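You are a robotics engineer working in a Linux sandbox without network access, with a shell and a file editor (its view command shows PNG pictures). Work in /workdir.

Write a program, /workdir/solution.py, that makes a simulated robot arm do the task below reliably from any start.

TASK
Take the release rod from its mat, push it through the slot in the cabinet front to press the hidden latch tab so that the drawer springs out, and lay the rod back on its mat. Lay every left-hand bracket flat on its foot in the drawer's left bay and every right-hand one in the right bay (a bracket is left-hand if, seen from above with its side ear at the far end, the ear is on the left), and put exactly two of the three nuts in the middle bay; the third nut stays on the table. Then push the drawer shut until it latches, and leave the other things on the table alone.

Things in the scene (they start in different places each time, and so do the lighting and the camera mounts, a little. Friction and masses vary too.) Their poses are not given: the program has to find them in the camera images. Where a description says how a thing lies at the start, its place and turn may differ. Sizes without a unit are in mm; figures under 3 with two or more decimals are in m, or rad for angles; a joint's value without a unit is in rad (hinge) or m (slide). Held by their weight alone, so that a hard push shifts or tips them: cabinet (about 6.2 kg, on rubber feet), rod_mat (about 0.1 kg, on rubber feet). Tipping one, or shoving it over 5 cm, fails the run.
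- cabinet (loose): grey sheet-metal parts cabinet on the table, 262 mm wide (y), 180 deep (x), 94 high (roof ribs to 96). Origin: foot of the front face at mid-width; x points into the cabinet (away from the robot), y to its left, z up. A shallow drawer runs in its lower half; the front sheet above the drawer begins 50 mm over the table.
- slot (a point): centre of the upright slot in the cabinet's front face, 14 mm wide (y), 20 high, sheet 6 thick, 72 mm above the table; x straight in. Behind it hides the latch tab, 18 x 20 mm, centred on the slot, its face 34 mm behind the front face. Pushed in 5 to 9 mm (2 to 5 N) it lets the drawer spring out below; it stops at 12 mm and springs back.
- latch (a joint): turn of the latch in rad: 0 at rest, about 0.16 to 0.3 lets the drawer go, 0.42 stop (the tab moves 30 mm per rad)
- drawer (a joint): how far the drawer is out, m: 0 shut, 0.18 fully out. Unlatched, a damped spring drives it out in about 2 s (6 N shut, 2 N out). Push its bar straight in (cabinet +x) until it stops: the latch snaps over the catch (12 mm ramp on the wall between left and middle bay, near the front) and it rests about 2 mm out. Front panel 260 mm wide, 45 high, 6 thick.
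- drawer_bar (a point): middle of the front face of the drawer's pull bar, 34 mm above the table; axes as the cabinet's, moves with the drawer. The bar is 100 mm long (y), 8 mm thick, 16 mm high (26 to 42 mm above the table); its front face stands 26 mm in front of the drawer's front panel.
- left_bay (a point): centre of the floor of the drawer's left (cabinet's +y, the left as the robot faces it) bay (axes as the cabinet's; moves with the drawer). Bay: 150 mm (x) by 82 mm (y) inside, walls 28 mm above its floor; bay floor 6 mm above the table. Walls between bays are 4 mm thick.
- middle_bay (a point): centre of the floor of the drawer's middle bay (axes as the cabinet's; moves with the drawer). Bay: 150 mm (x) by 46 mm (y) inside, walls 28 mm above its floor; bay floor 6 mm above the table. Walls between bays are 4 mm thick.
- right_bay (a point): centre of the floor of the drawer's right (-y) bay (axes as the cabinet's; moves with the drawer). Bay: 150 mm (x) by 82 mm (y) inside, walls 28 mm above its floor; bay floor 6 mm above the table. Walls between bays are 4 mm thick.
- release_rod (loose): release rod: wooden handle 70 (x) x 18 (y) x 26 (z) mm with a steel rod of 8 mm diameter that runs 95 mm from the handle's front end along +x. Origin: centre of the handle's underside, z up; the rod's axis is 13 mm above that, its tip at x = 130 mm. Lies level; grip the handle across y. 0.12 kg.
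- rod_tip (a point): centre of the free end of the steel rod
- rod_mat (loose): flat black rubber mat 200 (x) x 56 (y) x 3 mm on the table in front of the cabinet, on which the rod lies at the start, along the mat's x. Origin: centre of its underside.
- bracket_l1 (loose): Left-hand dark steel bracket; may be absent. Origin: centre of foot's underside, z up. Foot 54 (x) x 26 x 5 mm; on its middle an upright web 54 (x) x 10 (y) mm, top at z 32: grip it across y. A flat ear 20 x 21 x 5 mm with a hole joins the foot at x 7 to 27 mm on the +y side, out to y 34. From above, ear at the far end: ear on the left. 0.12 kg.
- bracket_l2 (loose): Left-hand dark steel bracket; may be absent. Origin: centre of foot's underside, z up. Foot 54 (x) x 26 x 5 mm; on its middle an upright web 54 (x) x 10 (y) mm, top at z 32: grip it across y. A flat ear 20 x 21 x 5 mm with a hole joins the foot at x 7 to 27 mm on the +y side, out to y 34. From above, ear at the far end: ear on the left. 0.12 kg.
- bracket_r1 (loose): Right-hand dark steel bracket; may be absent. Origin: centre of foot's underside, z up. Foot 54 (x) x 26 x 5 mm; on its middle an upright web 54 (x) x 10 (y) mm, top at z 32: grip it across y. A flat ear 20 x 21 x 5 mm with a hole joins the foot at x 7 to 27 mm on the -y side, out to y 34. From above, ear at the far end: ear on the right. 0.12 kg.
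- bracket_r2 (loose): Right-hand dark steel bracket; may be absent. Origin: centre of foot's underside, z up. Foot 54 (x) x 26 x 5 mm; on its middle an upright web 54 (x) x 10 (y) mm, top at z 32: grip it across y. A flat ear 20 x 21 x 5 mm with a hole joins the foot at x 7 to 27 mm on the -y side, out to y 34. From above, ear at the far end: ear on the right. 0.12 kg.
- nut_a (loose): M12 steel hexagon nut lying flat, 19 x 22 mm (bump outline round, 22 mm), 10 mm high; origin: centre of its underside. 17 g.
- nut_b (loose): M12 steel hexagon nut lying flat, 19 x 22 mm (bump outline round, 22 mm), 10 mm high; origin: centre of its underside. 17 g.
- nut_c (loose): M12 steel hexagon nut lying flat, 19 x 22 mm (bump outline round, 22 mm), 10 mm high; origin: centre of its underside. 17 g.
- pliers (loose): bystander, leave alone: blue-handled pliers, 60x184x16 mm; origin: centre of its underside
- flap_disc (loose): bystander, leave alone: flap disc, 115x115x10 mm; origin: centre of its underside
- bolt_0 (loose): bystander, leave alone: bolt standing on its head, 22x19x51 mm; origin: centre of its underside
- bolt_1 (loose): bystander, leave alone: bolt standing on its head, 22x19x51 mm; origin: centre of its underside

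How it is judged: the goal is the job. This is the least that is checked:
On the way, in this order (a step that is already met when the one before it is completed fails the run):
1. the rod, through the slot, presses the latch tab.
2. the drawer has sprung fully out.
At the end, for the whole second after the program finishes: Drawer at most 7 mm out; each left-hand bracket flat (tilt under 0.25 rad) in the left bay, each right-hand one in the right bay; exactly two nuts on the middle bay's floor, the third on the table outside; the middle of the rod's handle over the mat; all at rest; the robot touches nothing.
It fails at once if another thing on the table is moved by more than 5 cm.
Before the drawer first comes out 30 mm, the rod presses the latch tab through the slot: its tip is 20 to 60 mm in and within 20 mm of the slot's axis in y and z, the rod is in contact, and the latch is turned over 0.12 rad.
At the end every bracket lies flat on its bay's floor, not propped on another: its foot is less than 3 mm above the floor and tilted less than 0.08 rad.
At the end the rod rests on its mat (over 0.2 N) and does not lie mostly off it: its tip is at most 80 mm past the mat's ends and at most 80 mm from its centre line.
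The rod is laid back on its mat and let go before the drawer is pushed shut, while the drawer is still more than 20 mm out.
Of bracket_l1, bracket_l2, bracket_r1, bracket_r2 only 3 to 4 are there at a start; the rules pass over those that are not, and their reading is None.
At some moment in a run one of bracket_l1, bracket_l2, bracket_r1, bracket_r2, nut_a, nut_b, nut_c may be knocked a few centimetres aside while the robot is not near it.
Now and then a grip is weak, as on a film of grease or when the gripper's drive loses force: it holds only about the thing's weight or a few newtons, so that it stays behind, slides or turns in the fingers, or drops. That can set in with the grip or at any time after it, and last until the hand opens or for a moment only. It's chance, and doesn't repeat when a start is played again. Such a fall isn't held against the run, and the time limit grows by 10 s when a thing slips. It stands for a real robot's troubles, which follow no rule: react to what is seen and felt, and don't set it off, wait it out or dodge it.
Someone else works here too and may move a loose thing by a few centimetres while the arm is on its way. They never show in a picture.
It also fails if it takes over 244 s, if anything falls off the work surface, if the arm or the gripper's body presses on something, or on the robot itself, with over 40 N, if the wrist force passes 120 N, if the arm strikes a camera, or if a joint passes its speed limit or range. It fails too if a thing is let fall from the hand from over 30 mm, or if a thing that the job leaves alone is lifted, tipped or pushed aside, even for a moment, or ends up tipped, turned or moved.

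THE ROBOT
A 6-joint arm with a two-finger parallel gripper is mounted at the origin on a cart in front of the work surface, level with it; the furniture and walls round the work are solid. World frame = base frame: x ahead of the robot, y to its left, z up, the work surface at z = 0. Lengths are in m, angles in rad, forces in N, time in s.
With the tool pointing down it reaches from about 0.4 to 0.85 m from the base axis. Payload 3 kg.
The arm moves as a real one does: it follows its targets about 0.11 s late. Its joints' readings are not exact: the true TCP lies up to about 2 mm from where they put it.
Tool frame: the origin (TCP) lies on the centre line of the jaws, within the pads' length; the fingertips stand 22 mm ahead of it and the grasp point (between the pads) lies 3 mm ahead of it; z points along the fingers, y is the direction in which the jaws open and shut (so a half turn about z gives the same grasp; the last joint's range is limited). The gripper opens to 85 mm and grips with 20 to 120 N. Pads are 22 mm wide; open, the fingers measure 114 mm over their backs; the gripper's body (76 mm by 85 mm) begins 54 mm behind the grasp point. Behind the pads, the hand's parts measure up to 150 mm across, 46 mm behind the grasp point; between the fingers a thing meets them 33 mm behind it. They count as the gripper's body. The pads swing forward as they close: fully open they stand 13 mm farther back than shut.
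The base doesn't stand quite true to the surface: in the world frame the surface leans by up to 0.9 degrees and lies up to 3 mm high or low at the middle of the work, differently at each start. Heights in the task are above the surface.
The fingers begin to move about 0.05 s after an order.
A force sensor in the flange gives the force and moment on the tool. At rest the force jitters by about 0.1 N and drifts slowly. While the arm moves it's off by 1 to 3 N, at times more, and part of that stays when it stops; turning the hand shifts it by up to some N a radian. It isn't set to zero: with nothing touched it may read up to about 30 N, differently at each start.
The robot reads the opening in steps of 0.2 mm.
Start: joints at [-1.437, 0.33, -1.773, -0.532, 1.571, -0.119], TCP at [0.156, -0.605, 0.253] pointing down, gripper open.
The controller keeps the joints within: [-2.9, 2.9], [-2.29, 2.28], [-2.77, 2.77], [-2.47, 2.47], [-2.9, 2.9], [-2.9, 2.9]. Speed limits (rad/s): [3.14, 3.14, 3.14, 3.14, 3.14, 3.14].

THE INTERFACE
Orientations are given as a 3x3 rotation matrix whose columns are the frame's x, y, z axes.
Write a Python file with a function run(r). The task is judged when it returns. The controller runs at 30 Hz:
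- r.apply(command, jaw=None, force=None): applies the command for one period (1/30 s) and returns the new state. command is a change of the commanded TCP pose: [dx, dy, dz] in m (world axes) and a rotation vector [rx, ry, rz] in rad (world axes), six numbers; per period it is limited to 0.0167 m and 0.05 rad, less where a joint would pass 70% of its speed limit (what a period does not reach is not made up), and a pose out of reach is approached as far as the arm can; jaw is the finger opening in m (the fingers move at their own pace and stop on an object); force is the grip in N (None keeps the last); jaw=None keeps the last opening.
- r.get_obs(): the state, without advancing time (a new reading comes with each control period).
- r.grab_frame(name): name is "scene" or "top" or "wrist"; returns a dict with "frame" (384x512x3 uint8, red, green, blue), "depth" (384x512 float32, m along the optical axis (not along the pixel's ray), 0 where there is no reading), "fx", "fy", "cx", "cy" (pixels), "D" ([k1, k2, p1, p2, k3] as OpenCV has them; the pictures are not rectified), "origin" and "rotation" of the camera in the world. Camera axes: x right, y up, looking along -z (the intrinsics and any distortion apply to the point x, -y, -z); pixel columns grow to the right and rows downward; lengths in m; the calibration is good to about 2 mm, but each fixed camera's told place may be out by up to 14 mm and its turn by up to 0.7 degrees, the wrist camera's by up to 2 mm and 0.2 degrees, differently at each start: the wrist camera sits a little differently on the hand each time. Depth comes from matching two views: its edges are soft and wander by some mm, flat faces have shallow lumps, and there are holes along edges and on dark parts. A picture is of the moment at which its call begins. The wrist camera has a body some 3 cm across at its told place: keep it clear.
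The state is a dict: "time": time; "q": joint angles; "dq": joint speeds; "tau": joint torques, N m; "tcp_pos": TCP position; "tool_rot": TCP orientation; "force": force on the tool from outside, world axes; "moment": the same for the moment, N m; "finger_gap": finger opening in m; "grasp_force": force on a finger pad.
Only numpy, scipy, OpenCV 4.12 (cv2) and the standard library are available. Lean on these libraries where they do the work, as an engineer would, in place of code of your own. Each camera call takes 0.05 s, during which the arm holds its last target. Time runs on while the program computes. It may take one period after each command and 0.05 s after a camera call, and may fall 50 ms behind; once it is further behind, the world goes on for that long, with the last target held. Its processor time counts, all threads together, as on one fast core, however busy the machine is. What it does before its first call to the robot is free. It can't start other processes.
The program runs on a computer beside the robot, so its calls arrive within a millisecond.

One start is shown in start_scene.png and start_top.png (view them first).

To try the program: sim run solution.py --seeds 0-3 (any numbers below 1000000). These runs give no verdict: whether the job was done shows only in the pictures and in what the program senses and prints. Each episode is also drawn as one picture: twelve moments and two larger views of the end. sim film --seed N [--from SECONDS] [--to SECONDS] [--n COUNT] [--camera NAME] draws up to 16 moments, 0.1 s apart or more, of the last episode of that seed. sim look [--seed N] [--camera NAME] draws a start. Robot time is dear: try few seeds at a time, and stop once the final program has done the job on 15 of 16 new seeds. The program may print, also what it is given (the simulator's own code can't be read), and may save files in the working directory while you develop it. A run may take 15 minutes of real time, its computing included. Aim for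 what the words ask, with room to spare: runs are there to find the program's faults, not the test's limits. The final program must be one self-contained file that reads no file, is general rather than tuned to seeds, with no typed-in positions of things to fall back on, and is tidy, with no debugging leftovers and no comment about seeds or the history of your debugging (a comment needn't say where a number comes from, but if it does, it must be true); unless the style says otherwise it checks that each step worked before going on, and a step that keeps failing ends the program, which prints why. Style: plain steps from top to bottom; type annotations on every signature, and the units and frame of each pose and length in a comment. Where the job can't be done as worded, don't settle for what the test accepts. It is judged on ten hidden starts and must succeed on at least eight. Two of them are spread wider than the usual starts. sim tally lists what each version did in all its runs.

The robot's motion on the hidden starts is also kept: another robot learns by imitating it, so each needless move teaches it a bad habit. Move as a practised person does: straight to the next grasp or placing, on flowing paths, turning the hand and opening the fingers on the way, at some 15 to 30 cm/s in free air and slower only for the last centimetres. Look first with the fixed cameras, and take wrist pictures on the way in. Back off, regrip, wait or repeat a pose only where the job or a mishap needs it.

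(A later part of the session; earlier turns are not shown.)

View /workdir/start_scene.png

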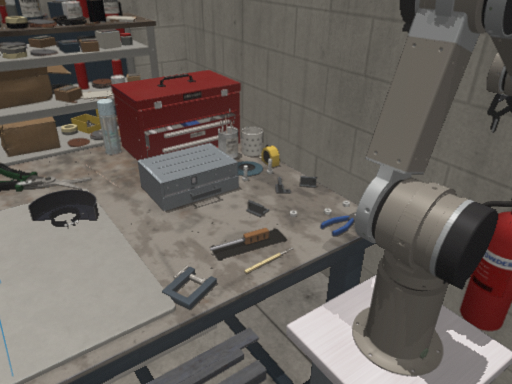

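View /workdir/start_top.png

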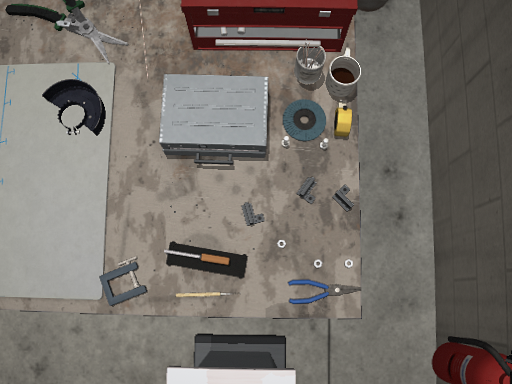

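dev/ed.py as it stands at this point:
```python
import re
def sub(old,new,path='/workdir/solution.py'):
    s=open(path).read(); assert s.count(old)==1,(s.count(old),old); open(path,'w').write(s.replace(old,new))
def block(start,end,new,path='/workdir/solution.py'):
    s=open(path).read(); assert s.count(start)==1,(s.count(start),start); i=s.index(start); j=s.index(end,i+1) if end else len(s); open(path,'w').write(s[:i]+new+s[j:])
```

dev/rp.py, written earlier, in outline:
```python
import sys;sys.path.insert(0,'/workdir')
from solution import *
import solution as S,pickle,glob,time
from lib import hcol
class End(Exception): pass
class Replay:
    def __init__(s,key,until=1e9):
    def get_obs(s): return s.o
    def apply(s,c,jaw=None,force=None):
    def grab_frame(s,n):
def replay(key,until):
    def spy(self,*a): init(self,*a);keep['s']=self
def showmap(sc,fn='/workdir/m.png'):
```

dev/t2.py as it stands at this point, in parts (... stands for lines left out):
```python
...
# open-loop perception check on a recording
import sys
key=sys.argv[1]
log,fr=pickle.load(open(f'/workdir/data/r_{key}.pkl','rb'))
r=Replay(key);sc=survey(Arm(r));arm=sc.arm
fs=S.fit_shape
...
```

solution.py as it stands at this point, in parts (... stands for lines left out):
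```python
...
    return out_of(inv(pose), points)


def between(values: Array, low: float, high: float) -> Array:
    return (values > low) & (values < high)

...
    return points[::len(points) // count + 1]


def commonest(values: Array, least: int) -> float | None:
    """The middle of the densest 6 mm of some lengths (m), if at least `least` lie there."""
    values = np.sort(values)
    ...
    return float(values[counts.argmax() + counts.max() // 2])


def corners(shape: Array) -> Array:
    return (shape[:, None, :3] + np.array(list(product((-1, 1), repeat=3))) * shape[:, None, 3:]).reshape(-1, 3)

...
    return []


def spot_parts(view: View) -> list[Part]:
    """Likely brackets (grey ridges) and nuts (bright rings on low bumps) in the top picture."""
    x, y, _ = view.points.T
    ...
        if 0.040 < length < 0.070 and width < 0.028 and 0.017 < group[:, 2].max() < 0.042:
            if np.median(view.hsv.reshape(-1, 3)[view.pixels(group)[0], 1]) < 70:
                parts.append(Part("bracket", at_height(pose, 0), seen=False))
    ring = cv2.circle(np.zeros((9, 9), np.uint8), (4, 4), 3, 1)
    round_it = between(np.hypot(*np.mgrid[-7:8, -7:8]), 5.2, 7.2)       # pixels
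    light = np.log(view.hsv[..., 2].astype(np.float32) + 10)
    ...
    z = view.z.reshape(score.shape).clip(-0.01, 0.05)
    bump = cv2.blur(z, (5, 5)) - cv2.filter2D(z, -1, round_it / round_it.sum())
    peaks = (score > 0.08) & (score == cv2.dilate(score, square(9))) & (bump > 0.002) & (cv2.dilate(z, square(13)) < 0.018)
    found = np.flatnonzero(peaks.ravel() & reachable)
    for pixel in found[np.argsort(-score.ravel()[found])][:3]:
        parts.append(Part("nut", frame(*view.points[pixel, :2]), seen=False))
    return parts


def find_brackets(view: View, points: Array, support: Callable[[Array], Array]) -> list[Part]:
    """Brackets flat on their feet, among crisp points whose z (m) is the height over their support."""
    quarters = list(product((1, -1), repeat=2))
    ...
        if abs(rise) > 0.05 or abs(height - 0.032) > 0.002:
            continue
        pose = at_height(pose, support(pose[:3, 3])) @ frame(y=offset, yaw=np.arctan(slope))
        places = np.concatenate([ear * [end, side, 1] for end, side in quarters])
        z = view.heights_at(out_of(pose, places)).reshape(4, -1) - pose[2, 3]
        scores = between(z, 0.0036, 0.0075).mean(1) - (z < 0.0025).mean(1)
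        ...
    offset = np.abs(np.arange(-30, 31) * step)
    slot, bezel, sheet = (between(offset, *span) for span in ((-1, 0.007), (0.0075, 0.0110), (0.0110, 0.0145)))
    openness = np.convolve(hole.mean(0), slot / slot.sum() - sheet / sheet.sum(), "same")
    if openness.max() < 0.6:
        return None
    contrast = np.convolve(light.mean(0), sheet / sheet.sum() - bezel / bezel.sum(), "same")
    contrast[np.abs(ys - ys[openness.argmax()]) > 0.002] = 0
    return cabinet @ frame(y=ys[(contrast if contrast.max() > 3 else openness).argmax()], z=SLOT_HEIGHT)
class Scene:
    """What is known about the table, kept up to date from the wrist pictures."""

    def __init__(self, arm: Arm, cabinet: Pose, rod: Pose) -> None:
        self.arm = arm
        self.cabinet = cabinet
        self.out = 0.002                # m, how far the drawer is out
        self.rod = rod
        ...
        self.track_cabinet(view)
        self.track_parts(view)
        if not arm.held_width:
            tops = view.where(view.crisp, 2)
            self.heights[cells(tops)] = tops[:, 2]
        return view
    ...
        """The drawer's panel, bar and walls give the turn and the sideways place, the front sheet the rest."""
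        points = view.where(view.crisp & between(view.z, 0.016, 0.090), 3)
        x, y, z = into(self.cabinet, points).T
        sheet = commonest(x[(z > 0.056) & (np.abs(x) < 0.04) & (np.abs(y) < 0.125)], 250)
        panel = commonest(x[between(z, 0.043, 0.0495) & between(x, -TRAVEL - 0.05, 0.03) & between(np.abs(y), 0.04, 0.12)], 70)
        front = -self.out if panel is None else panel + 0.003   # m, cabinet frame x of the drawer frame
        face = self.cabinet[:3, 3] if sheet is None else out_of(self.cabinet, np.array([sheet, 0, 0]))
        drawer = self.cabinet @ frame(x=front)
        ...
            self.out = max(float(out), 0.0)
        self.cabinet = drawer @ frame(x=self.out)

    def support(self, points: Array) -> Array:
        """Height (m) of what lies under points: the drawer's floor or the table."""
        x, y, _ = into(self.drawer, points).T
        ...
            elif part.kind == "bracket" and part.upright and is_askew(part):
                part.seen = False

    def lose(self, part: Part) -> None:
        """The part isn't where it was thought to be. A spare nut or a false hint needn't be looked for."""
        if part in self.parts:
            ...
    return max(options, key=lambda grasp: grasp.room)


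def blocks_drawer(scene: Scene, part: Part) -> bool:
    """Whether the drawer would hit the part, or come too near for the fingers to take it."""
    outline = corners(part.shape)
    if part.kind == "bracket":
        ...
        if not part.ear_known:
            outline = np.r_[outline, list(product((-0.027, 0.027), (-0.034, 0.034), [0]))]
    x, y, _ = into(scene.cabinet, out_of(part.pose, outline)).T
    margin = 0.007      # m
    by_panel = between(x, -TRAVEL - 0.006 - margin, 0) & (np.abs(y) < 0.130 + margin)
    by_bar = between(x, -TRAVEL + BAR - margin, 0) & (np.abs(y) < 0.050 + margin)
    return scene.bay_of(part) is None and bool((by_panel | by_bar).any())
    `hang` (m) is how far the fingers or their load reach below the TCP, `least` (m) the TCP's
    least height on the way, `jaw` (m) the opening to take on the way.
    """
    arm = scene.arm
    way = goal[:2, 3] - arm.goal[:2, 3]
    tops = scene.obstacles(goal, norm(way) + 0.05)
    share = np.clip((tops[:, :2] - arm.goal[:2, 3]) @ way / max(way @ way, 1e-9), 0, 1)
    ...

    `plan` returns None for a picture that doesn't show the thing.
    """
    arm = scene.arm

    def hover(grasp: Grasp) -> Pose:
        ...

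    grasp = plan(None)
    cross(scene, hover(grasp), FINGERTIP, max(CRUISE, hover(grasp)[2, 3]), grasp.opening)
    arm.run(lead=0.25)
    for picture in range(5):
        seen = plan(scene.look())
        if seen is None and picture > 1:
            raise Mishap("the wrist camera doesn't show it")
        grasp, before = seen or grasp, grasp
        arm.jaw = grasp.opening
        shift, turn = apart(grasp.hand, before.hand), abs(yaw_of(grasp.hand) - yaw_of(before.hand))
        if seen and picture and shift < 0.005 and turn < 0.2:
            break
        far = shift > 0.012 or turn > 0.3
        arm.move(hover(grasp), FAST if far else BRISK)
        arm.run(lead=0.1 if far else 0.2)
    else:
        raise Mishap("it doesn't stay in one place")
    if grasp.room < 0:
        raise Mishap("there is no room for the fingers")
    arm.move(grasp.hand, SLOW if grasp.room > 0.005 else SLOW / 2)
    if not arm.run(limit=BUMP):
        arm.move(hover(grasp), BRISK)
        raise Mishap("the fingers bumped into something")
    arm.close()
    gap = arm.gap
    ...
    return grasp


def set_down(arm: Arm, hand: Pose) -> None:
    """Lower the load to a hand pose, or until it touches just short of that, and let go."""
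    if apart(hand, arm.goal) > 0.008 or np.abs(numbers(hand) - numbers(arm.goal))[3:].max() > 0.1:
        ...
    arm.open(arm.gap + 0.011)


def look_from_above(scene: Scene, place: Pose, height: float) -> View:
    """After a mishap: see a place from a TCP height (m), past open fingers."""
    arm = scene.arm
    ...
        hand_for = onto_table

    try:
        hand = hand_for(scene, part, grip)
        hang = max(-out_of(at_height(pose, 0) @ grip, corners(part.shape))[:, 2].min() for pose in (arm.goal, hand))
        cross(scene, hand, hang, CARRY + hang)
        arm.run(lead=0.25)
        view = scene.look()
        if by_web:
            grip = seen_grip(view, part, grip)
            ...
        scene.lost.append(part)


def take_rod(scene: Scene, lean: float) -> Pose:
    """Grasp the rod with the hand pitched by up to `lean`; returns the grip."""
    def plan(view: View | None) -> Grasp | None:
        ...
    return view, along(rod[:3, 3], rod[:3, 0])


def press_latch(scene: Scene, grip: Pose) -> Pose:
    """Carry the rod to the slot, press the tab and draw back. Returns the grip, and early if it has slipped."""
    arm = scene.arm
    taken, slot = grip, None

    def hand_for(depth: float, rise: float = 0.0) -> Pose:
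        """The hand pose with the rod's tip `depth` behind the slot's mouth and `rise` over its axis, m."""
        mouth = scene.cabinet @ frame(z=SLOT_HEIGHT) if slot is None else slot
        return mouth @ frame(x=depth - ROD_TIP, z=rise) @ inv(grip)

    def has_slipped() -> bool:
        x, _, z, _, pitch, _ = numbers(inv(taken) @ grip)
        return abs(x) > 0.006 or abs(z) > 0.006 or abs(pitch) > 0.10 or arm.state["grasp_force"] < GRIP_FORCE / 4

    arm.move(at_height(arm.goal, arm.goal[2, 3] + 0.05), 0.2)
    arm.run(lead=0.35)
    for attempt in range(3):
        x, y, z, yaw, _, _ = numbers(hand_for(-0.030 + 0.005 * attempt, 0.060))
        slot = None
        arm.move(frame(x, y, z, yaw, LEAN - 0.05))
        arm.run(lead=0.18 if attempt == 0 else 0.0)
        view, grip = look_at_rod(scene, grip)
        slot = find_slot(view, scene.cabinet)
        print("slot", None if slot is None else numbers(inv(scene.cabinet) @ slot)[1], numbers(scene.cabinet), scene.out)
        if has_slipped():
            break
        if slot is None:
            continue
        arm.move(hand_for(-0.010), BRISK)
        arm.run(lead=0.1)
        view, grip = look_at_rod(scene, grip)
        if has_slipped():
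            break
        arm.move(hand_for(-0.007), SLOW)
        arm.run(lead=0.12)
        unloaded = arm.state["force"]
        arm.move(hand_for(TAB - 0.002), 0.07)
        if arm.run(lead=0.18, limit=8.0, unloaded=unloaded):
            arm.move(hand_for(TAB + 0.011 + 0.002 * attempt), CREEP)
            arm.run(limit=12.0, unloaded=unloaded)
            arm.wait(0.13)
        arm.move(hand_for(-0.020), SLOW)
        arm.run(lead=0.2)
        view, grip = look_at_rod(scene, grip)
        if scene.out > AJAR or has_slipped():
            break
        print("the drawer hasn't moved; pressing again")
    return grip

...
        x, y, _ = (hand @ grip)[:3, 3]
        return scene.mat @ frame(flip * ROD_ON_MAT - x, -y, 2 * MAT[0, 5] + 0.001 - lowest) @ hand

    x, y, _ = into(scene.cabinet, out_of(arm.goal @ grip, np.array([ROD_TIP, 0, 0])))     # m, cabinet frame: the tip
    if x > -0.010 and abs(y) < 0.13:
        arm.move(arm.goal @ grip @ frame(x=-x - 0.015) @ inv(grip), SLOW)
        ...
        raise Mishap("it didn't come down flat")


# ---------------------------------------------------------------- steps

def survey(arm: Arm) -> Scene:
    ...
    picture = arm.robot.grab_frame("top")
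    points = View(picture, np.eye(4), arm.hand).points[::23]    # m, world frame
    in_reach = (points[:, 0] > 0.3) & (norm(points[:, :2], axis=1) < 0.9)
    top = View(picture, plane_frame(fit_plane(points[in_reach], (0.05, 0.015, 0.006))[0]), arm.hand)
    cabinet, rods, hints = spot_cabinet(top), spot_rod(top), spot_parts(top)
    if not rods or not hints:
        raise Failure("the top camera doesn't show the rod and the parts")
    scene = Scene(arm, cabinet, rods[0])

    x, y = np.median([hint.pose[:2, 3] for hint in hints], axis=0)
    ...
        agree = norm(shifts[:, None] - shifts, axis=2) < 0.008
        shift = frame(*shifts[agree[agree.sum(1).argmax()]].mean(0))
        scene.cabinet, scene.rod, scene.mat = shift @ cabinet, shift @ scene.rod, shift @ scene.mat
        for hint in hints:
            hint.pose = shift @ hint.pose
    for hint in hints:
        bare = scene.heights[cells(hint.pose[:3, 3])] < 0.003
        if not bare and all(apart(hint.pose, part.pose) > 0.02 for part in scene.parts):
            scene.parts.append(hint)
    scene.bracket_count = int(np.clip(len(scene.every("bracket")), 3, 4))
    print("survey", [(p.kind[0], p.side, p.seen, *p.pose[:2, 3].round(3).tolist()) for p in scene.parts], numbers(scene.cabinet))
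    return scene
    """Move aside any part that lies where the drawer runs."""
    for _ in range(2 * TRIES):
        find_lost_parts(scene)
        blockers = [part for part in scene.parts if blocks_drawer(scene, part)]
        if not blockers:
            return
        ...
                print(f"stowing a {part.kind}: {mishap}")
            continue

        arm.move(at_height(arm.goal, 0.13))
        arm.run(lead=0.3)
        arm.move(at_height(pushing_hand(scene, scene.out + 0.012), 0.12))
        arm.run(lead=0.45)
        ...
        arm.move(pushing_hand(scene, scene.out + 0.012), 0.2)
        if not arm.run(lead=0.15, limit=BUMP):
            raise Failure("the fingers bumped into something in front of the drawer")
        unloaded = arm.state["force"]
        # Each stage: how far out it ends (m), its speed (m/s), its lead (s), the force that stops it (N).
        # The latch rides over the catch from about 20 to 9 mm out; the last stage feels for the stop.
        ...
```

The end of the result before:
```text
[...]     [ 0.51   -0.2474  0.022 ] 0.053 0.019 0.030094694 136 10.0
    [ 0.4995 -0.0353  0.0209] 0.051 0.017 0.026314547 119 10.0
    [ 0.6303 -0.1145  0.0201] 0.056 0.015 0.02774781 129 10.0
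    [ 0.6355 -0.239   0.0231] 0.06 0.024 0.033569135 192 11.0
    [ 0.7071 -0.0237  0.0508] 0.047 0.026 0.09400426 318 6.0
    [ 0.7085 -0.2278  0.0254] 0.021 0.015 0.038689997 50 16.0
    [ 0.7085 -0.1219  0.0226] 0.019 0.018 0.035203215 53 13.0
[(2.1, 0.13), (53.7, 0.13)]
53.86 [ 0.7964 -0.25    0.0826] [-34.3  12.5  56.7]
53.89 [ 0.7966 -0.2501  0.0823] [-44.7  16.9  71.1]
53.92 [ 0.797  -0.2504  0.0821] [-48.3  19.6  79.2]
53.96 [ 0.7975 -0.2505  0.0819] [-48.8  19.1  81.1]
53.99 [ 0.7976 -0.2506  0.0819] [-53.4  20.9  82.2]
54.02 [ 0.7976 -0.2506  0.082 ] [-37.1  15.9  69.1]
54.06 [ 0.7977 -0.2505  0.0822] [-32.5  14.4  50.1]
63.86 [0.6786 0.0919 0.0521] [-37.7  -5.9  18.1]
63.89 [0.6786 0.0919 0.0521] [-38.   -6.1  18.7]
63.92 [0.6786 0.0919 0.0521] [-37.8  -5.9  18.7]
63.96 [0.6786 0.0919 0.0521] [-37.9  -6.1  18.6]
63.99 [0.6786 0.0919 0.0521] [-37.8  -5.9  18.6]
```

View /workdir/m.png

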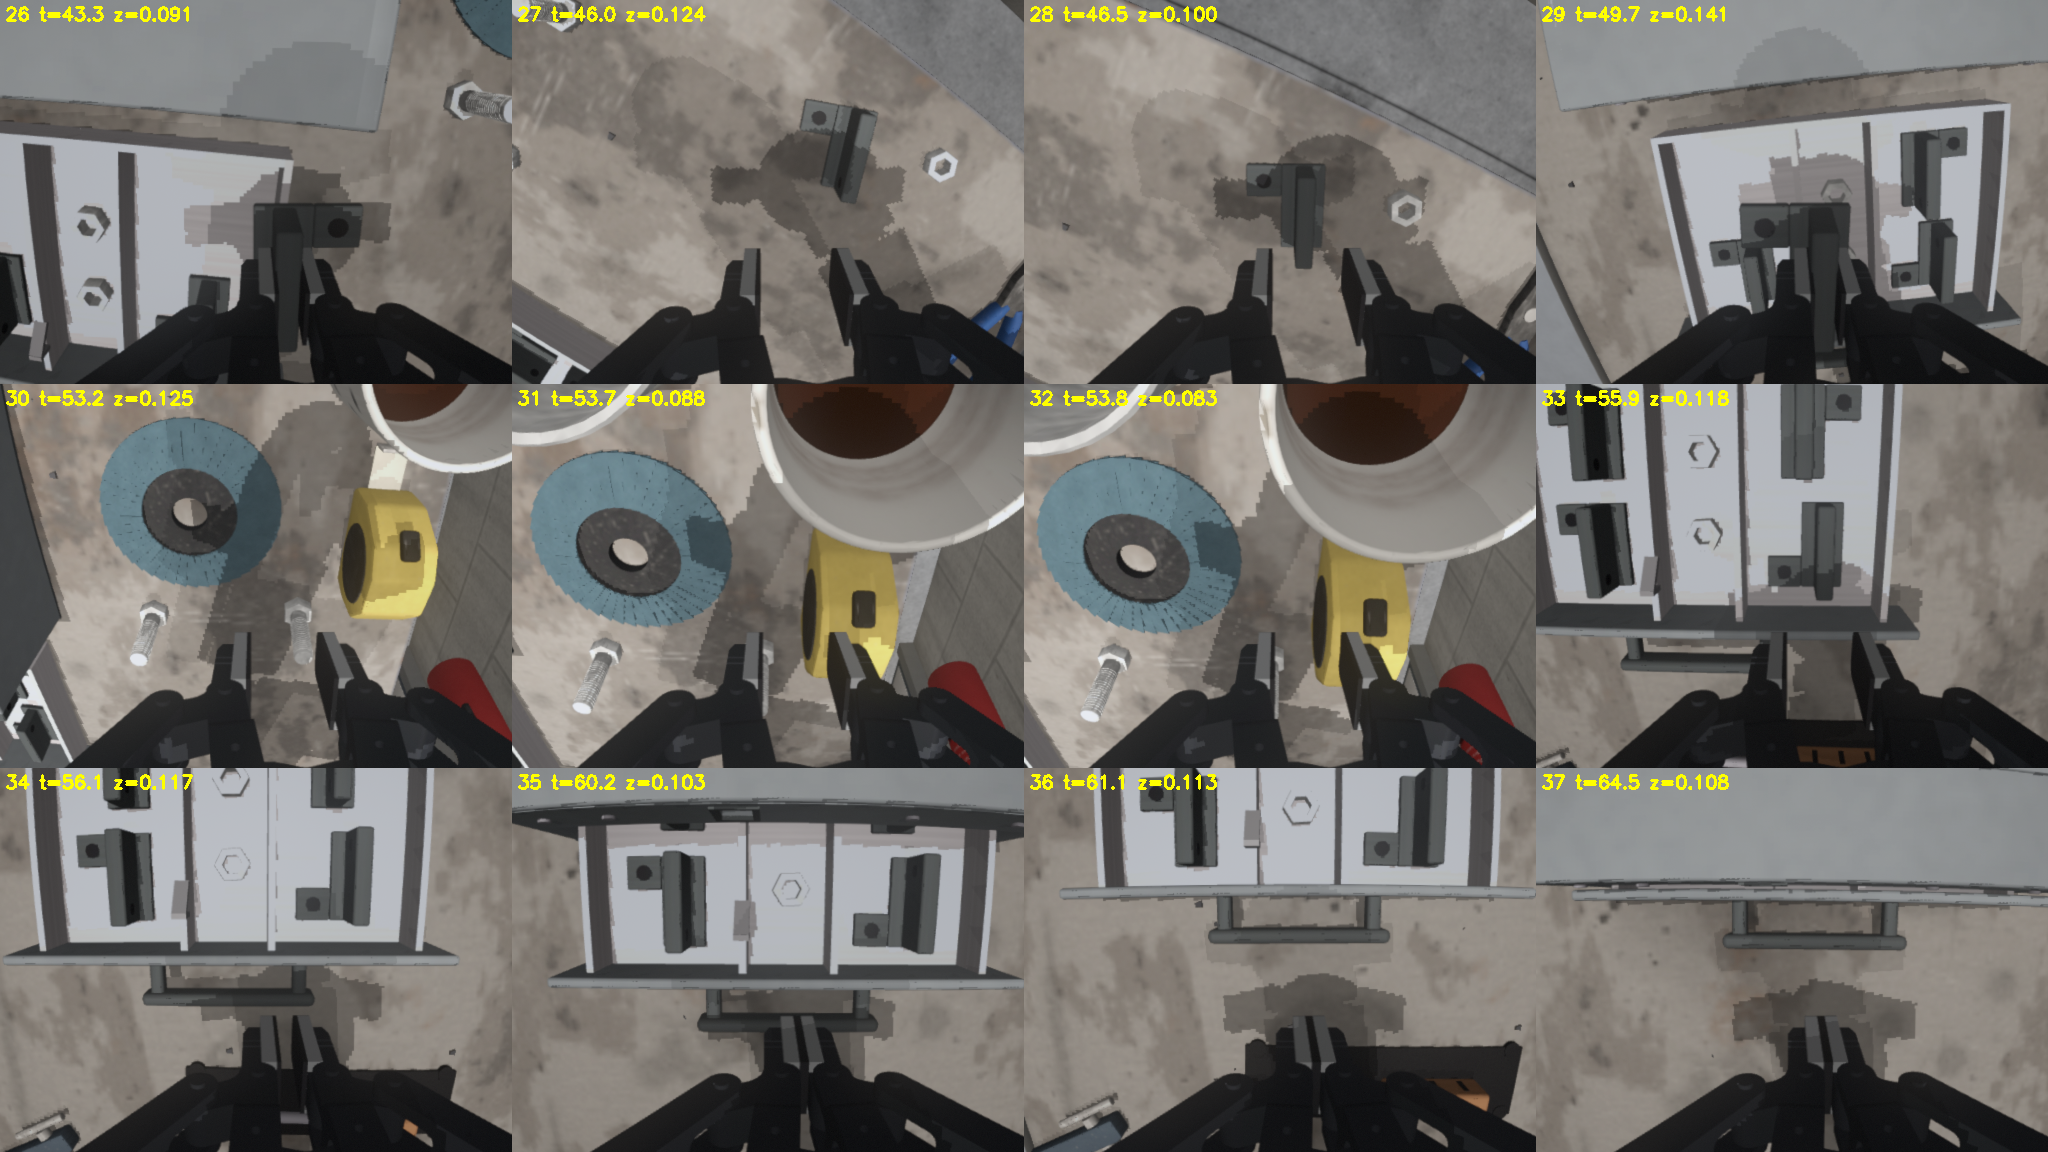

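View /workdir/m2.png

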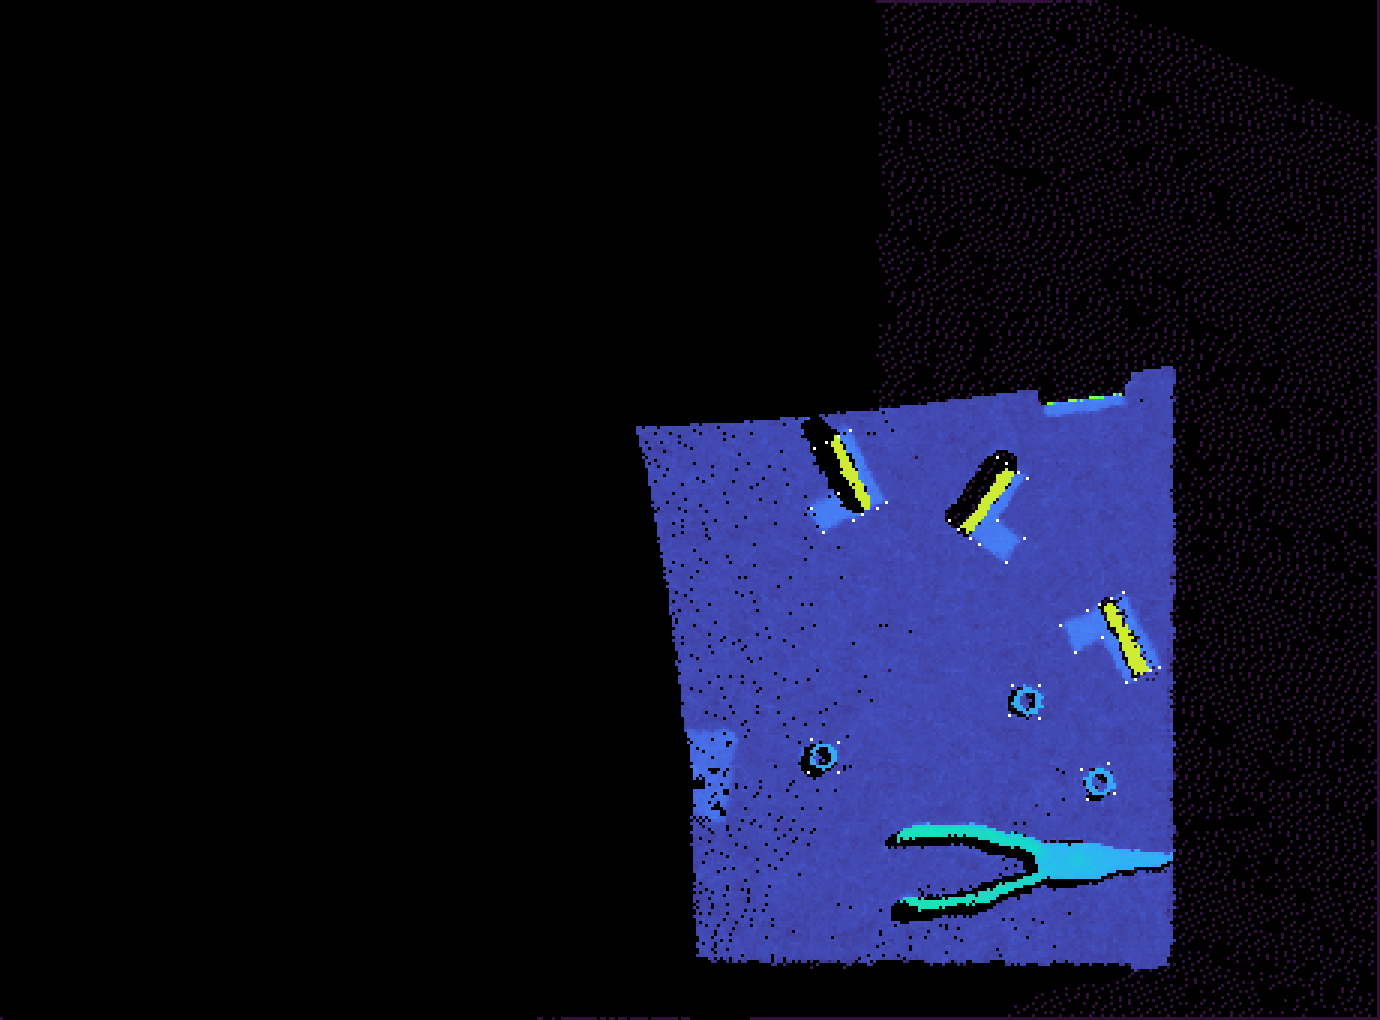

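```bash
cd /workdir/dev; cat > e7.py <<'E'
from ed import *
block("def commonest(","def corners",'''def broad_face(x: Array, y: Array, least: int) -> float | None:
    """The x (m) at which at least `least` points, spread over 6 cm or more of y, crowd within 6 mm."""
    order = np.argsort(x)
    counts = np.searchsorted(x[order], x[order] + 0.006) - np.arange(len(x))
    if counts.max(initial=0) < least:
        return None
    crowd = order[counts.argmax():][:counts.max()]
    return float(np.median(x[crowd])) if np.ptp(np.percentile(y[crowd], [5, 95])) > 0.06 else None


''')
block("def spot_parts(","    ring = cv2.circle",'''def spot_brackets(view: View) -> list[Part]:
    """Likely brackets in the top picture: short grey ridges."""
    x, y, _ = view.points.T
    parts = []
    for group in clusters(view.where(between(x * x + y * y, 0.36 ** 2, 0.88 ** 2) & between(view.z, 0.013, 0.2)), 30):
        pose, length, width = oblong(group)
        if 0.040 < length < 0.070 and width < 0.030 and 0.020 < group[:, 2].max() < 0.042:
            if np.median(view.hsv.reshape(-1, 3)[view.pixels(group)[0], 1]) < 70:
                parts.append(Part("bracket", at_height(pose, 0), seen=False))
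    return parts


def spot_nuts(view: View) -> list[Part]:
    """The likeliest nuts in the top picture: bright rings on low bumps."""
''')
block("    found = np.flatnonzero(peaks.ravel() & reachable)","def find_brackets",'''    found = np.flatnonzero(peaks.ravel() & view.valid)
    found = found[between(norm(view.points[found, :2], axis=1), 0.36, 0.80)]
    return [Part("nut", frame(*view.points[pixel, :2]), seen=False) for pixel in found[np.argsort(-score.ravel()[found])][:3]]


''')
sub("        places = np.concatenate([ear","""        flanks = np.array(list(product(np.linspace(-0.02, 0.02, 5), (-0.013, 0.013), [0.032])))      # m, part frame
        if (view.heights_at(out_of(pose, flanks)) > pose[2, 3] + 0.028).sum() > 2:
            continue    # not a free-standing web, but a slice of something taller
        places = np.concatenate([ear""")
sub("""    if openness.max() < 0.6:
        return None
""","""    hidden = (inside & between(depth, 0, expected - 0.008)).reshape(y.shape).mean(0)
    if openness.max() < 0.6 or hidden[np.abs(ys - ys[openness.argmax()]) < 0.013].max() > 0.3:
        return None
""")
sub("def between(values: Array, low: float, high: float)","def between(values: Array, low: float | Array, high: float | Array)")
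sub("tops = view.where(view.crisp, 2)","tops = view.where(view.crisp & (view.z > -0.008), 2)")
block("        sheet = commonest(","    def support(",'''        upper = (z > 0.056) & (np.abs(x) < 0.05) & (np.abs(y) < 0.125)
        lower = between(z, 0.043, 0.0495) & between(x, -TRAVEL - 0.06, 0.045) & (np.abs(y) < 0.125)
        sheet, panel = broad_face(x[upper], y[upper], 250), broad_face(x[lower], y[lower], 70)     # m, cabinet frame x
        front = -self.out if panel is None else panel + 0.003       # m, cabinet frame x of the drawer frame
        bar = y[between(x - front, BAR - 0.004, BAR + 0.012) & between(z, 0.034, 0.045) & (np.abs(y) < 0.11)]
        ends = np.percentile(bar, [0.5, 99.5]) if len(bar) > 100 else np.zeros(2)
        before, drawer = self.drawer, self.cabinet @ frame(front, ends.mean() if 0.092 < np.ptp(ends) < 0.106 else 0)
        near = between(x, front + BAR - 0.01, max(front + 0.002, -0.005)) & (np.abs(y) < 0.14) & (z < 0.05)
        if near.sum() > 1000 and np.ptp(np.percentile(y[near], [2, 98])) > 0.12:
            free, best = [1, 3] if panel is None else [0, 1, 3], 0.35
            for guess in (drawer @ frame(y=shift) for shift in (0, -0.015, 0.015, -0.03, 0.03)):    # m; it may have been moved
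                pose, share = fit_shape(DRAWER, points[near], guess, free, (0.010, 0.003))
                if share > best:
                    drawer, best = pose, share
                if best > 0.55:
                    break
        out = into(drawer, out_of(self.cabinet, np.array([sheet or 0.0, 0, 0])))[0]
        if sheet is not None and panel is not None or (sheet, panel) != (None, None) and 0.03 < max(out, self.out) and self.out < TRAVEL - 0.005:
            self.out = float(np.clip(out, 0, TRAVEL + 0.002))
        if apart(drawer, before) > 0.006:
            for part in [part for part in self.parts if self.support(into(drawer @ inv(before), part.pose[:3, 3])) or part.pose[2, 3] > 0.004]:
                part.pose = drawer @ inv(before) @ part.pose
        self.cabinet = drawer @ frame(x=self.out)

''')
block("        out = into(drawer, out_of(self.cabinet","    def support(",'''        inside = [part for part in self.parts if self.bay_of(part) is not None and part.pose[2, 3] > FLOOR / 2]
        if apart(drawer, before) > 0.006:
            for part in inside:
                part.pose[:] = drawer @ inv(before) @ part.pose
        # A drawer that is latched or fully out goes with the cabinet; only one on its way moves by itself.
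        out = into(drawer, out_of(self.cabinet, np.array([sheet or 0.0, 0, 0])))[0]
        at_an_end = abs(out - self.out) < 0.045 and not AJAR < self.out < TRAVEL - 0.005
        if panel is not None and (sheet is not None or not at_an_end):
            self.out = float(np.clip(out, 0, TRAVEL + 0.002))
        self.cabinet = drawer @ frame(x=self.out)

''')
sub("        front = -self.out if panel is None else panel + 0.003       # m","        front = (sheet or 0.0) - self.out if panel is None else panel + 0.003       # m")
sub("def blocks_drawer(scene: Scene, part: Part) -> bool:\n    \"\"\"Whether the drawer would hit the part, or come too near for the fingers to take it.\"\"\"",
    "def blocks_drawer(scene: Scene, part: Part, margin: float) -> bool:\n    \"\"\"Whether the drawer would come within `margin` (m) of the part, or of the fingers that take it.\"\"\"")
sub("    margin = 0.007      # m\n","")
sub("if blocks_drawer(scene, part)]","if blocks_drawer(scene, part, 0.007)]")
block("        seen = plan(scene.look())","    else:\n        raise Mishap(\"it doesn't stay",'''        seen = plan(scene.look())
        if seen is None and picture > 1:
            raise Mishap("the wrist camera doesn't show it")
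        grasp, before = seen or plan(None), grasp
        arm.jaw = grasp.opening
        shift, turn = apart(grasp.hand, before.hand), abs(yaw_of(grasp.hand) - yaw_of(before.hand))
        if seen and picture and shift < 0.005 and turn < 0.2:
            break
        far = shift > 0.012 or turn > 0.3
        arm.move(hover(grasp) if grasp.room > 0 else at_height(hover(grasp), arm.goal[2, 3]), FAST if far else BRISK)
        if not arm.run(lead=0.1 if far else 0.2, limit=BUMP + 8 * turn):
            raise Mishap("the hand bumped into something")
''')
sub("""        arm.move(hover(grasp), BRISK)
        raise Mishap("the fingers bumped""","""        raise Mishap("the fingers bumped""")
block("def set_down(","def look_from_above",'''def set_down(arm: Arm, aim: Callable[[], Pose]) -> bool:
    """Lower the load to the hand pose that `aim` takes from a picture, and let go.

    If it touches well short of that, lift it and aim again. Returns whether it got all the way down.
    """
    for attempt in range(3):
        arm.run(lead=0.25 if attempt == 0 else 0.0)
        hand, height = aim(), arm.goal[2, 3]
        if apart(hand, arm.goal) > 0.008 or np.abs(numbers(hand) - numbers(arm.goal))[3:].max() > 0.1:
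            arm.move(at_height(hand, height))
            arm.run(lead=0.15)
        arm.move(at_height(hand, hand[2, 3] + 0.012), BRISK)
        if arm.run(lead=0.2, limit=BUMP):
            arm.move(hand, 0.045)
            arm.run(limit=0.7 * BUMP)
        arm.wait(0.07)
        down = arm.hand[2, 3] - hand[2, 3] < 0.008
        if down or attempt == 2:
            break
        print("the load touched too early; looking again")
        arm.move(at_height(arm.goal, height))
    arm.open(arm.gap + 0.011)
    return down


''')
block("    try:\n        hand = hand_for(scene, part, grip)","def take_rod",'''    def aim() -> Pose:
        nonlocal grip
        view = scene.look()
        if by_web:
            grip = seen_grip(view, part, grip)
            print("grip", numbers(grip))
        tilt = abs(pitch_to_stand(grip))
        if hand_for is into_bay and tilt < 0.5:
            return into_bay(scene, part, grip)
        return onto_table(scene, part, grip) if by_web and tilt > 0.1 else hand

    try:
        hand = hand_for(scene, part, grip)
        hang = max(-out_of(at_height(pose, 0) @ grip, corners(part.shape))[:, 2].min() for pose in (arm.goal, hand))
        cross(scene, hand, hang, CARRY + hang)
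        down = set_down(arm, aim)
    except Mishap:
        part.pose = frame(*arm.hand[:2, 3])
        scene.lost.append(part)
        raise
    part.pose, part.seen = arm.hand @ grip, False
    if down and part.pose[2, 2] > 0.995:
        part.pose = frame(*part.pose[:2, 3], scene.support(part.pose[:3, 3]), yaw_of(part.pose))
        scene.parts.append(part)
    else:
        scene.lost.append(part)


''')
block("    arm.run(lead=0.25)\n    view, grip = look_at_rod(scene, grip)\n    scene.track_mat","# ---------------------------------------------------------------- steps",'''    down = set_down(arm, aim)
    scene.rod = arm.hand @ grip
    if not down or abs(scene.rod[2, 0]) > 0.1:
        raise Mishap("it didn't come down flat")


''')
sub("""    x, y, _ = into(scene.cabinet, out_of(arm.goal @ grip""","""    def aim() -> Pose:
        nonlocal grip
        view, grip = look_at_rod(scene, grip)
        scene.track_mat(view)
        return hand_for()

    x, y, _ = into(scene.cabinet, out_of(arm.goal @ grip""")
block("def press_latch(","        unloaded = arm.state[\"force\"]\n        arm.move(hand_for(TAB",'''def press_latch(scene: Scene, grip: Pose) -> Pose:
    """Carry the rod to the slot, press the tab and draw back; returns the grip.

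    Gives up early if the rod slips, or if a part has come to lie in the drawer's way.
    """
    arm = scene.arm
    taken = grip

    def hand_for(depth: float, rise: float = 0.0) -> Pose:
        """The hand pose with the rod's tip `depth` behind the slot's mouth and `rise` over its axis, m."""
        return slot @ frame(x=depth - ROD_TIP, z=rise) @ inv(grip)

    def must_give_up() -> bool:
        x, _, z, _, pitch, _ = numbers(inv(taken) @ grip)
        if abs(x) > 0.006 or abs(z) > 0.006 or abs(pitch) > 0.10 or arm.state["grasp_force"] < GRIP_FORCE / 4:
            print("the grip on the rod has given way")
            return True
        return any(blocks_drawer(scene, part, -0.008) for part in scene.parts)

    arm.move(at_height(arm.goal, arm.goal[2, 3] + 0.05), 0.2)
    arm.run(lead=0.35)
    for attempt in range(4):
        slot = scene.cabinet @ frame(y=-0.008 * attempt, z=SLOT_HEIGHT)     # until it is seen: the cabinet's middle
        x, y, z, yaw, _, _ = numbers(hand_for(-0.030, 0.060))
        arm.move(frame(x, y, z, yaw, LEAN - 0.05))
        arm.run(lead=0.18 if attempt == 0 else 0.0)
        view, grip = look_at_rod(scene, grip)
        slot, cabinet = find_slot(view, scene.cabinet), scene.cabinet
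        print("slot", None if slot is None else numbers(inv(scene.cabinet) @ slot)[1], numbers(scene.cabinet), scene.out)
        if scene.out > AJAR or must_give_up():
            break
        if slot is None:
            continue
        arm.move(hand_for(-0.010), BRISK)
        arm.run(lead=0.1)
        view, grip = look_at_rod(scene, grip)
        closer = find_slot(view, scene.cabinet)
        print("closer", None if closer is None else numbers(inv(slot) @ closer), numbers(inv(cabinet) @ scene.cabinet))
        if must_give_up():
            break
        if closer is not None:
            slot = closer
        elif apart(cabinet, scene.cabinet) > 0.004:
            continue
        arm.move(hand_for(-0.007), SLOW)
        arm.run(lead=0.12 if apart(arm.goal, view.hand) < 0.012 else 0.0)
''')
sub("if scene.out > AJAR or has_slipped():","if scene.out > AJAR or must_give_up():")
sub("""    cabinet, rods, hints = spot_cabinet(top), spot_rod(top), spot_parts(top)""","""    cabinet, rods, hints = spot_cabinet(top), spot_rod(top), spot_brackets(top) + spot_nuts(top)""")
sub("""    top = View(picture, plane_frame(fit_plane(points[in_reach], (0.05, 0.015, 0.006))[0]), arm.hand)
""","""    top_table = plane_frame(fit_plane(points[in_reach], (0.05, 0.015, 0.006))[0])
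    top = View(picture, top_table, arm.hand)
""")
sub("scene = Scene(arm, cabinet, rods[0])","scene = Scene(arm, top_table, cabinet, rods[0])")
sub("""    def __init__(self, arm: Arm, cabinet: Pose, rod: Pose) -> None:
        self.arm = arm
""","""    def __init__(self, arm: Arm, top_table: Pose, cabinet: Pose, rod: Pose) -> None:
        self.arm = arm
        self.top_table = top_table      # the table frame in the world frame, as the top camera has it
""")
block("        for hint in hints:\n            hint.pose = shift","    scene.bracket_count = int",'''        scene.top_table = top_table @ inv(shift)
        for hint in hints:
            hint.pose = shift @ hint.pose
    scene.add_hints(hints)
''')
sub("    def lose(self, part: Part)",'''    def add_hints(self, hints: list[Part]) -> None:
        """Take on those of the top camera's finds that aren't known yet."""
        self.parts += [hint for hint in hints if self.bay_of(hint) is None
                       and all(apart(hint.pose, part.pose) > 0.02 for part in self.parts)]

    def lose(self, part: Part)''')
sub("""        arm.move(at_height(arm.goal, 0.13))
""","""        if not table_checked:
            scene.add_hints(spot_brackets(View(arm.robot.grab_frame("top"), scene.top_table, arm.hand)))
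            table_checked = True
            if next_part(scene) is not None:
                continue
        arm.move(at_height(arm.goal, 0.13))
""")
sub("""    arm = scene.arm
    for _ in range(6 + 2 * TRIES):""","""    arm, table_checked = scene.arm, False
    for _ in range(6 + 2 * TRIES):""")
E
python3 e7.py; cat > t2.py <<'E'
from rp import *
import sys
S.print=lambda *a:None
for key in sys.argv[1:]:
    log,fr=pickle.load(open(f'/workdir/data/r_{key}.pkl','rb'))
    r=Replay(key);sc=survey(Arm(r));arm=sc.arm;print(key,len(sc.parts),sc.bracket_count)
    fs=S.fit_shape;sh=[]
    def spy(shape,*a):
        p,s=fs(shape,*a)
        if shape is DRAWER: sh.append(round(s,2))
        return p,s
    S.fit_shape=spy
    fb,fn=S.find_brackets,S.find_nuts;det=[]
    def sb(*a): x=fb(*a);det.extend(x);return x
    def sn(*a): x=fn(*a);det.extend(x);return x
    S.find_brackets,S.find_nuts=sb,sn
    for k in range(3,len(fr)):
        if fr[k][0]=='top': continue
        r.o=fr[k][1];r.k=k;arm.held_width=r.o['finger_gap'] if r.o['grasp_force']>0.5 else 0
        sh.clear();det.clear();t=time.process_time();v=sc.look();t=time.process_time()-t
        s=find_slot(v,sc.cabinet)
        print(k,round(r.o['time'],1),round(t,3),numbers(sc.cabinet)[[0,1,3]],round(sc.out,4),sh,None if s is None else s[:2,3],[f"{p.kind[0]}{p.side} {p.pose[0,3]:.2f},{p.pose[1,3]:.2f}" for p in det])
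    S.fit_shape=fs;S.find_brackets,S.find_nuts=fb,fn
E
python3 t2.py 90707 63844 52593
```

```text
90707 7 4
3 3.3 0.014 [ 0.6989  0.0707 -0.0862] 0.002 [] None ['n0 0.41,-0.09']
4 3.7 0.017 [ 0.6989  0.0707 -0.0862] 0.002 [] None []
5 6.2 0.04 [ 0.7144  0.0595 -0.0917] 0.0016 [0.96] [0.7167 0.0839] []
6 6.9 0.032 [ 0.7144  0.0609 -0.0916] 0.0017 [0.96] [0.7167 0.0858] []
7 9.2 0.039 [ 0.7143  0.0607 -0.0908] 0.1299 [1.0] [0.7165 0.0856] []
8 10.5 0.038 [ 0.7142  0.0593 -0.0893] 0.1793 [0.95] None []
9 12.8 0.015 [ 0.7131  0.0594 -0.0893] 0.1793 [] None ['n0 0.41,-0.09']
10 13.2 0.014 [ 0.7131  0.0594 -0.0893] 0.1793 [] None ['n0 0.42,-0.09']
11 15.5 0.028 [ 0.7147  0.06   -0.0868] 0.1793 [0.93] None []
12 18.3 0.016 [ 0.7147  0.06   -0.0868] 0.1793 [] None ['b1 0.59,-0.20', 'n0 0.45,-0.22']
13 18.7 0.017 [ 0.7147  0.06   -0.0868] 0.1793 [] None ['b1 0.59,-0.20', 'n0 0.45,-0.22']
14 21.4 0.031 [ 0.7154  0.0603 -0.0885] 0.1799 [0.93] None ['n0 0.58,0.07']
15 23.7 0.039 [ 0.7153  0.0604 -0.0899] 0.1799 [0.95] None ['b-1 0.60,-0.10', 'n0 0.58,0.07', 'n0 0.63,0.07']
16 24.1 0.033 [ 0.7158  0.0602 -0.0944] 0.1799 [0.94] None ['b-1 0.60,-0.11', 'n0 0.63,0.07']
17 25.8 0.035 [ 0.7146  0.0607 -0.09  ] 0.1799 [0.96] None ['n0 0.58,0.07', 'n0 0.63,0.07']
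18 28.1 0.029 [ 0.7147  0.0615 -0.0902] 0.1799 [0.79] None ['b1 0.59,-0.20']
19 28.5 0.021 [ 0.7147  0.0615 -0.0902] 0.1799 [] None ['b1 0.59,-0.20', 'b-1 0.66,-0.26']
20 31.1 0.037 [ 0.7134  0.0606 -0.0898] 0.1799 [0.86] None ['b-1 0.57,0.00', 'n0 0.58,0.07', 'n0 0.63,0.07']
21 34.3 0.015 [ 0.7134  0.0606 -0.0898] 0.1799 [] None []
22 34.7 0.014 [ 0.7134  0.0606 -0.0898] 0.1799 [] None ['b1 0.49,-0.29']
23 37.7 0.028 [ 0.7134  0.061  -0.0899] 0.1799 [0.9] None []
24 40.6 0.016 [ 0.7134  0.061  -0.0899] 0.1799 [] None ['b-1 0.66,-0.26']
25 41.0 0.015 [ 0.7134  0.061  -0.0899] 0.1799 [] None ['b-1 0.66,-0.26']
26 43.4 0.029 [ 0.7135  0.0624 -0.0813] 0.1799 [0.81] None ['n0 0.63,0.07']
27 45.5 0.039 [ 0.7139  0.0604 -0.0901] 0.1799 [0.75] None ['b-1 0.57,-0.00', 'b1 0.58,0.14', 'b-1 0.64,-0.01', 'b1 0.65,0.13', 'n0 0.58,0.07', 'n0 0.63,0.07']
28 45.7 0.067 [ 0.7136  0.0595 -0.0926] 0.1799 [0.67] None ['b-1 0.57,-0.00', 'b1 0.58,0.14', 'n0 0.58,0.07', 'n0 0.63,0.07']
29 49.5 0.056 [ 0.7138  0.0617 -0.0882] 0.0019 [0.9] None []
63844 6 3
3 4.3 0.029 [ 0.6813  0.0725 -0.0102] 0.002 [] [ 0.6805 -0.0005] ['b1 0.54,-0.12', 'b-1 0.62,-0.04', 'n0 0.43,-0.10']
4 4.8 0.027 [ 0.6824  0.0725 -0.0102] 0.0027 [] None ['b1 0.54,-0.12', 'b-1 0.61,-0.04']
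5 6.8 0.025 [ 0.6833  0.0725 -0.0102] 0.0027 [] None ['b1 0.54,-0.12', 'b-1 0.56,-0.23', 'n0 0.44,-0.10']
6 10.3 0.021 [ 0.6833  0.0725 -0.0102] 0.0027 [] None []
7 10.7 0.021 [ 0.6833  0.0725 -0.0102] 0.0027 [] None []
8 13.2 0.047 [ 0.681   0.0866 -0.0225] 0.0044 [0.83] [0.6816 0.1131] []
9 14.0 0.036 [ 0.6798  0.0874 -0.0236] 0.004 [0.81] [0.6804 0.1124] []
10 16.3 0.017 [ 0.68    0.0874 -0.0236] 0.004 [] None []
11 17.6 0.038 [0.6799 0.0876 0.0124] 0.18 [0.94] None []
12 19.8 0.019 [0.6793 0.0876 0.0124] 0.18 [] None ['b1 0.54,-0.12', 'n0 0.43,-0.10']
13 20.2 0.017 [0.6793 0.0876 0.0124] 0.18 [] None ['b1 0.54,-0.12', 'n0 0.44,-0.10']
14 22.4 0.05 [0.68   0.088  0.0125] 0.18 [0.95] None []
15 25.1 0.028 [0.68   0.088  0.0125] 0.18 [] None ['b1 0.54,-0.12', 'b-1 0.61,-0.17']
16 25.5 0.027 [0.68   0.088  0.0125] 0.18 [] None ['b1 0.54,-0.12', 'b-1 0.56,-0.23', 'n0 0.44,-0.20']
17 28.2 0.041 [0.6802 0.0879 0.0083] 0.1804 [0.94] None ['n0 0.55,0.09']
18 30.7 0.02 [0.6802 0.0879 0.0083] 0.1804 [] None ['b1 0.54,-0.12', 'b-1 0.61,-0.16']
19 33.3 0.025 [0.6802 0.0879 0.0083] 0.1804 [] None ['b-1 0.56,-0.23', 'b-1 0.61,-0.17']
20 35.4 0.053 [0.6811 0.0873 0.0089] 0.1804 [0.94] None ['b1 0.54,-0.12', 'n0 0.54,0.09', 'n0 0.60,0.08']
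21 37.5 0.062 [0.6815 0.0874 0.0105] 0.1804 [0.83] None ['b1 0.54,-0.12', 'b-1 0.54,0.02', 'n0 0.54,0.09', 'n0 0.60,0.08']
22 37.9 0.043 [0.6815 0.0873 0.0103] 0.1804 [0.75] None ['b1 0.54,-0.12', 'b-1 0.54,0.02', 'b-1 0.56,-0.23']
23 40.2 0.052 [0.6805 0.0871 0.0112] 0.1804 [0.95] None ['b-1 0.54,0.03', 'n0 0.60,0.09']
24 43.1 0.025 [0.6805 0.0871 0.0112] 0.1804 [] None ['b-1 0.56,-0.23']
25 43.5 0.021 [0.6805 0.0871 0.0112] 0.1804 [] None ['b-1 0.56,-0.23', 'n0 0.43,-0.29']
26 46.0 0.046 [0.6805 0.088  0.0086] 0.1804 [0.88] [ 0.6814 -0.0245] ['n0 0.54,0.10', 'n0 0.60,0.08']
27 48.1 0.049 [0.6808 0.0873 0.0106] 0.1804 [0.8] None ['b1 0.54,0.15', 'b-1 0.54,0.02', 'b-1 0.61,0.01', 'n0 0.54,0.09', 'n0 0.60,0.08']
28 48.3 0.042 [0.6805 0.0863 0.0069] 0.1804 [0.73] None ['b-1 0.54,0.02', 'b1 0.54,0.15', 'n0 0.54,0.09', 'n0 0.60,0.08']
29 51.9 0.037 [0.6805 0.0883 0.0036] 0.0014 [0.91] None []
52593 7 4
3 3.9 0.025 [ 0.7227  0.0812 -0.0423] 0.002 [] None ['b-1 0.51,-0.03', 'b1 0.64,-0.11']
4 4.3 0.023 [ 0.7227  0.0812 -0.0423] 0.002 [] None ['b-1 0.51,-0.03']
5 5.9 0.017 [ 0.7227  0.0812 -0.0423] 0.002 [] None []
6 8.1 0.018 [ 0.7227  0.0812 -0.0423] 0.002 [] None []
7 8.6 0.016 [ 0.7227  0.0812 -0.0423] 0.002 [] None []
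8 11.1 0.041 [ 0.7221  0.0865 -0.0484] 0.0023 [0.82] [0.7232 0.1084] []
9 11.8 0.052 [ 0.7236  0.0864 -0.0572] 0.0033 [0.8] [0.725  0.1108] []
10 14.1 0.054 [ 0.7238  0.0849 -0.0921] 0.1077 [0.92] [0.7262 0.1103] []
11 15.4 0.039 [ 0.7239  0.0857 -0.091 ] 0.1809 [0.95] None []
12 17.8 0.041 [ 0.7239  0.0857 -0.091 ] 0.1809 [] None ['b-1 0.53,-0.10', 'n0 0.42,-0.20', 'n0 0.46,-0.14']
13 18.6 0.041 [ 0.7239  0.0857 -0.091 ] 0.1809 [] None ['b-1 0.53,-0.10', 'n0 0.46,-0.14']
14 21.1 0.049 [ 0.7236  0.0857 -0.0887] 0.1809 [0.93] None []
15 23.9 0.015 [ 0.7236  0.0857 -0.0887] 0.1809 [] None ['b-1 0.53,-0.10']
16 24.3 0.018 [ 0.7236  0.0857 -0.0887] 0.1809 [] None ['b1 0.52,-0.25', 'n0 0.42,-0.20']
17 27.1 0.046 [ 0.7228  0.0861 -0.0884] 0.1804 [0.94] None ['n0 0.59,0.10']
18 29.5 0.021 [ 0.7233  0.0861 -0.0884] 0.1804 [] None []
19 29.9 0.016 [ 0.7233  0.0861 -0.0884] 0.1804 [] None ['b-1 0.53,-0.10', 'b1 0.64,-0.11']
20 32.6 0.053 [ 0.7234  0.0858 -0.0872] 0.1804 [0.95] None ['n0 0.59,0.10', 'n0 0.64,0.09']
21 34.7 0.024 [ 0.7258  0.0856 -0.0872] 0.1804 [] None ['b-1 0.58,0.02', 'b1 0.64,-0.11', 'n0 0.59,0.09', 'n0 0.64,0.09']
22 35.1 0.026 [ 0.7258  0.0856 -0.0872] 0.1804 [] None ['b-1 0.58,0.02', 'b1 0.64,-0.11', 'b-1 0.65,-0.24']
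23 37.5 0.057 [ 0.7228  0.0852 -0.0873] 0.1804 [0.87] None ['b-1 0.58,0.02', 'n0 0.64,0.09']
24 40.5 0.022 [ 0.7228  0.0852 -0.0873] 0.1804 [] None []
25 40.9 0.021 [ 0.7228  0.0852 -0.0873] 0.1804 [] None ['b-1 0.65,-0.24']
26 43.3 0.041 [ 0.7229  0.0864 -0.0881] 0.1804 [0.87] None ['n0 0.59,0.10', 'n0 0.64,0.09']
27 46.0 0.021 [ 0.7229  0.0864 -0.0881] 0.1804 [] None ['b1 0.52,-0.25', 'n0 0.47,-0.28']
28 46.5 0.023 [ 0.7229  0.0864 -0.0881] 0.1804 [] None ['b1 0.52,-0.26', 'n0 0.47,-0.28']
29 49.7 0.039 [ 0.7227  0.0849 -0.0884] 0.1804 [0.71] None ['b-1 0.58,0.02', 'b-1 0.65,0.03']
30 53.2 0.021 [ 0.7227  0.0849 -0.0884] 0.1804 [] None ['b0 0.58,0.02']
31 53.7 0.023 [ 0.7227  0.0849 -0.0884] 0.1804 [] None []
32 53.8 0.023 [ 0.7227  0.0849 -0.0884] 0.1804 [] None []
33 55.9 0.06 [ 0.7233  0.0854 -0.0877] 0.1804 [0.63] None ['b-1 0.58,0.02', 'b1 0.59,0.16', 'b-1 0.65,0.03', 'b1 0.66,0.15', 'n0 0.59,0.09', 'n0 0.64,0.09']
34 56.1 0.058 [ 0.7233  0.085  -0.0871] 0.1804 [0.68] None ['b-1 0.58,0.02', 'b1 0.59,0.16', 'n0 0.59,0.09']
35 60.2 0.047 [ 0.7234  0.0853 -0.0872] 0.0773 [0.7] [0.7256 0.1107] ['b-1 0.68,0.02', 'b1 0.69,0.15', 'n0 0.69,0.09']
36 61.1 0.053 [ 0.7234  0.0853 -0.0789] 0.1652 [0.67] None ['b-1 0.59,0.02', 'b1 0.60,0.16', 'n0 0.60,0.09']
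37 64.5 0.04 [ 0.7235  0.0865 -0.0769] 0.0018 [0.9] None []
```

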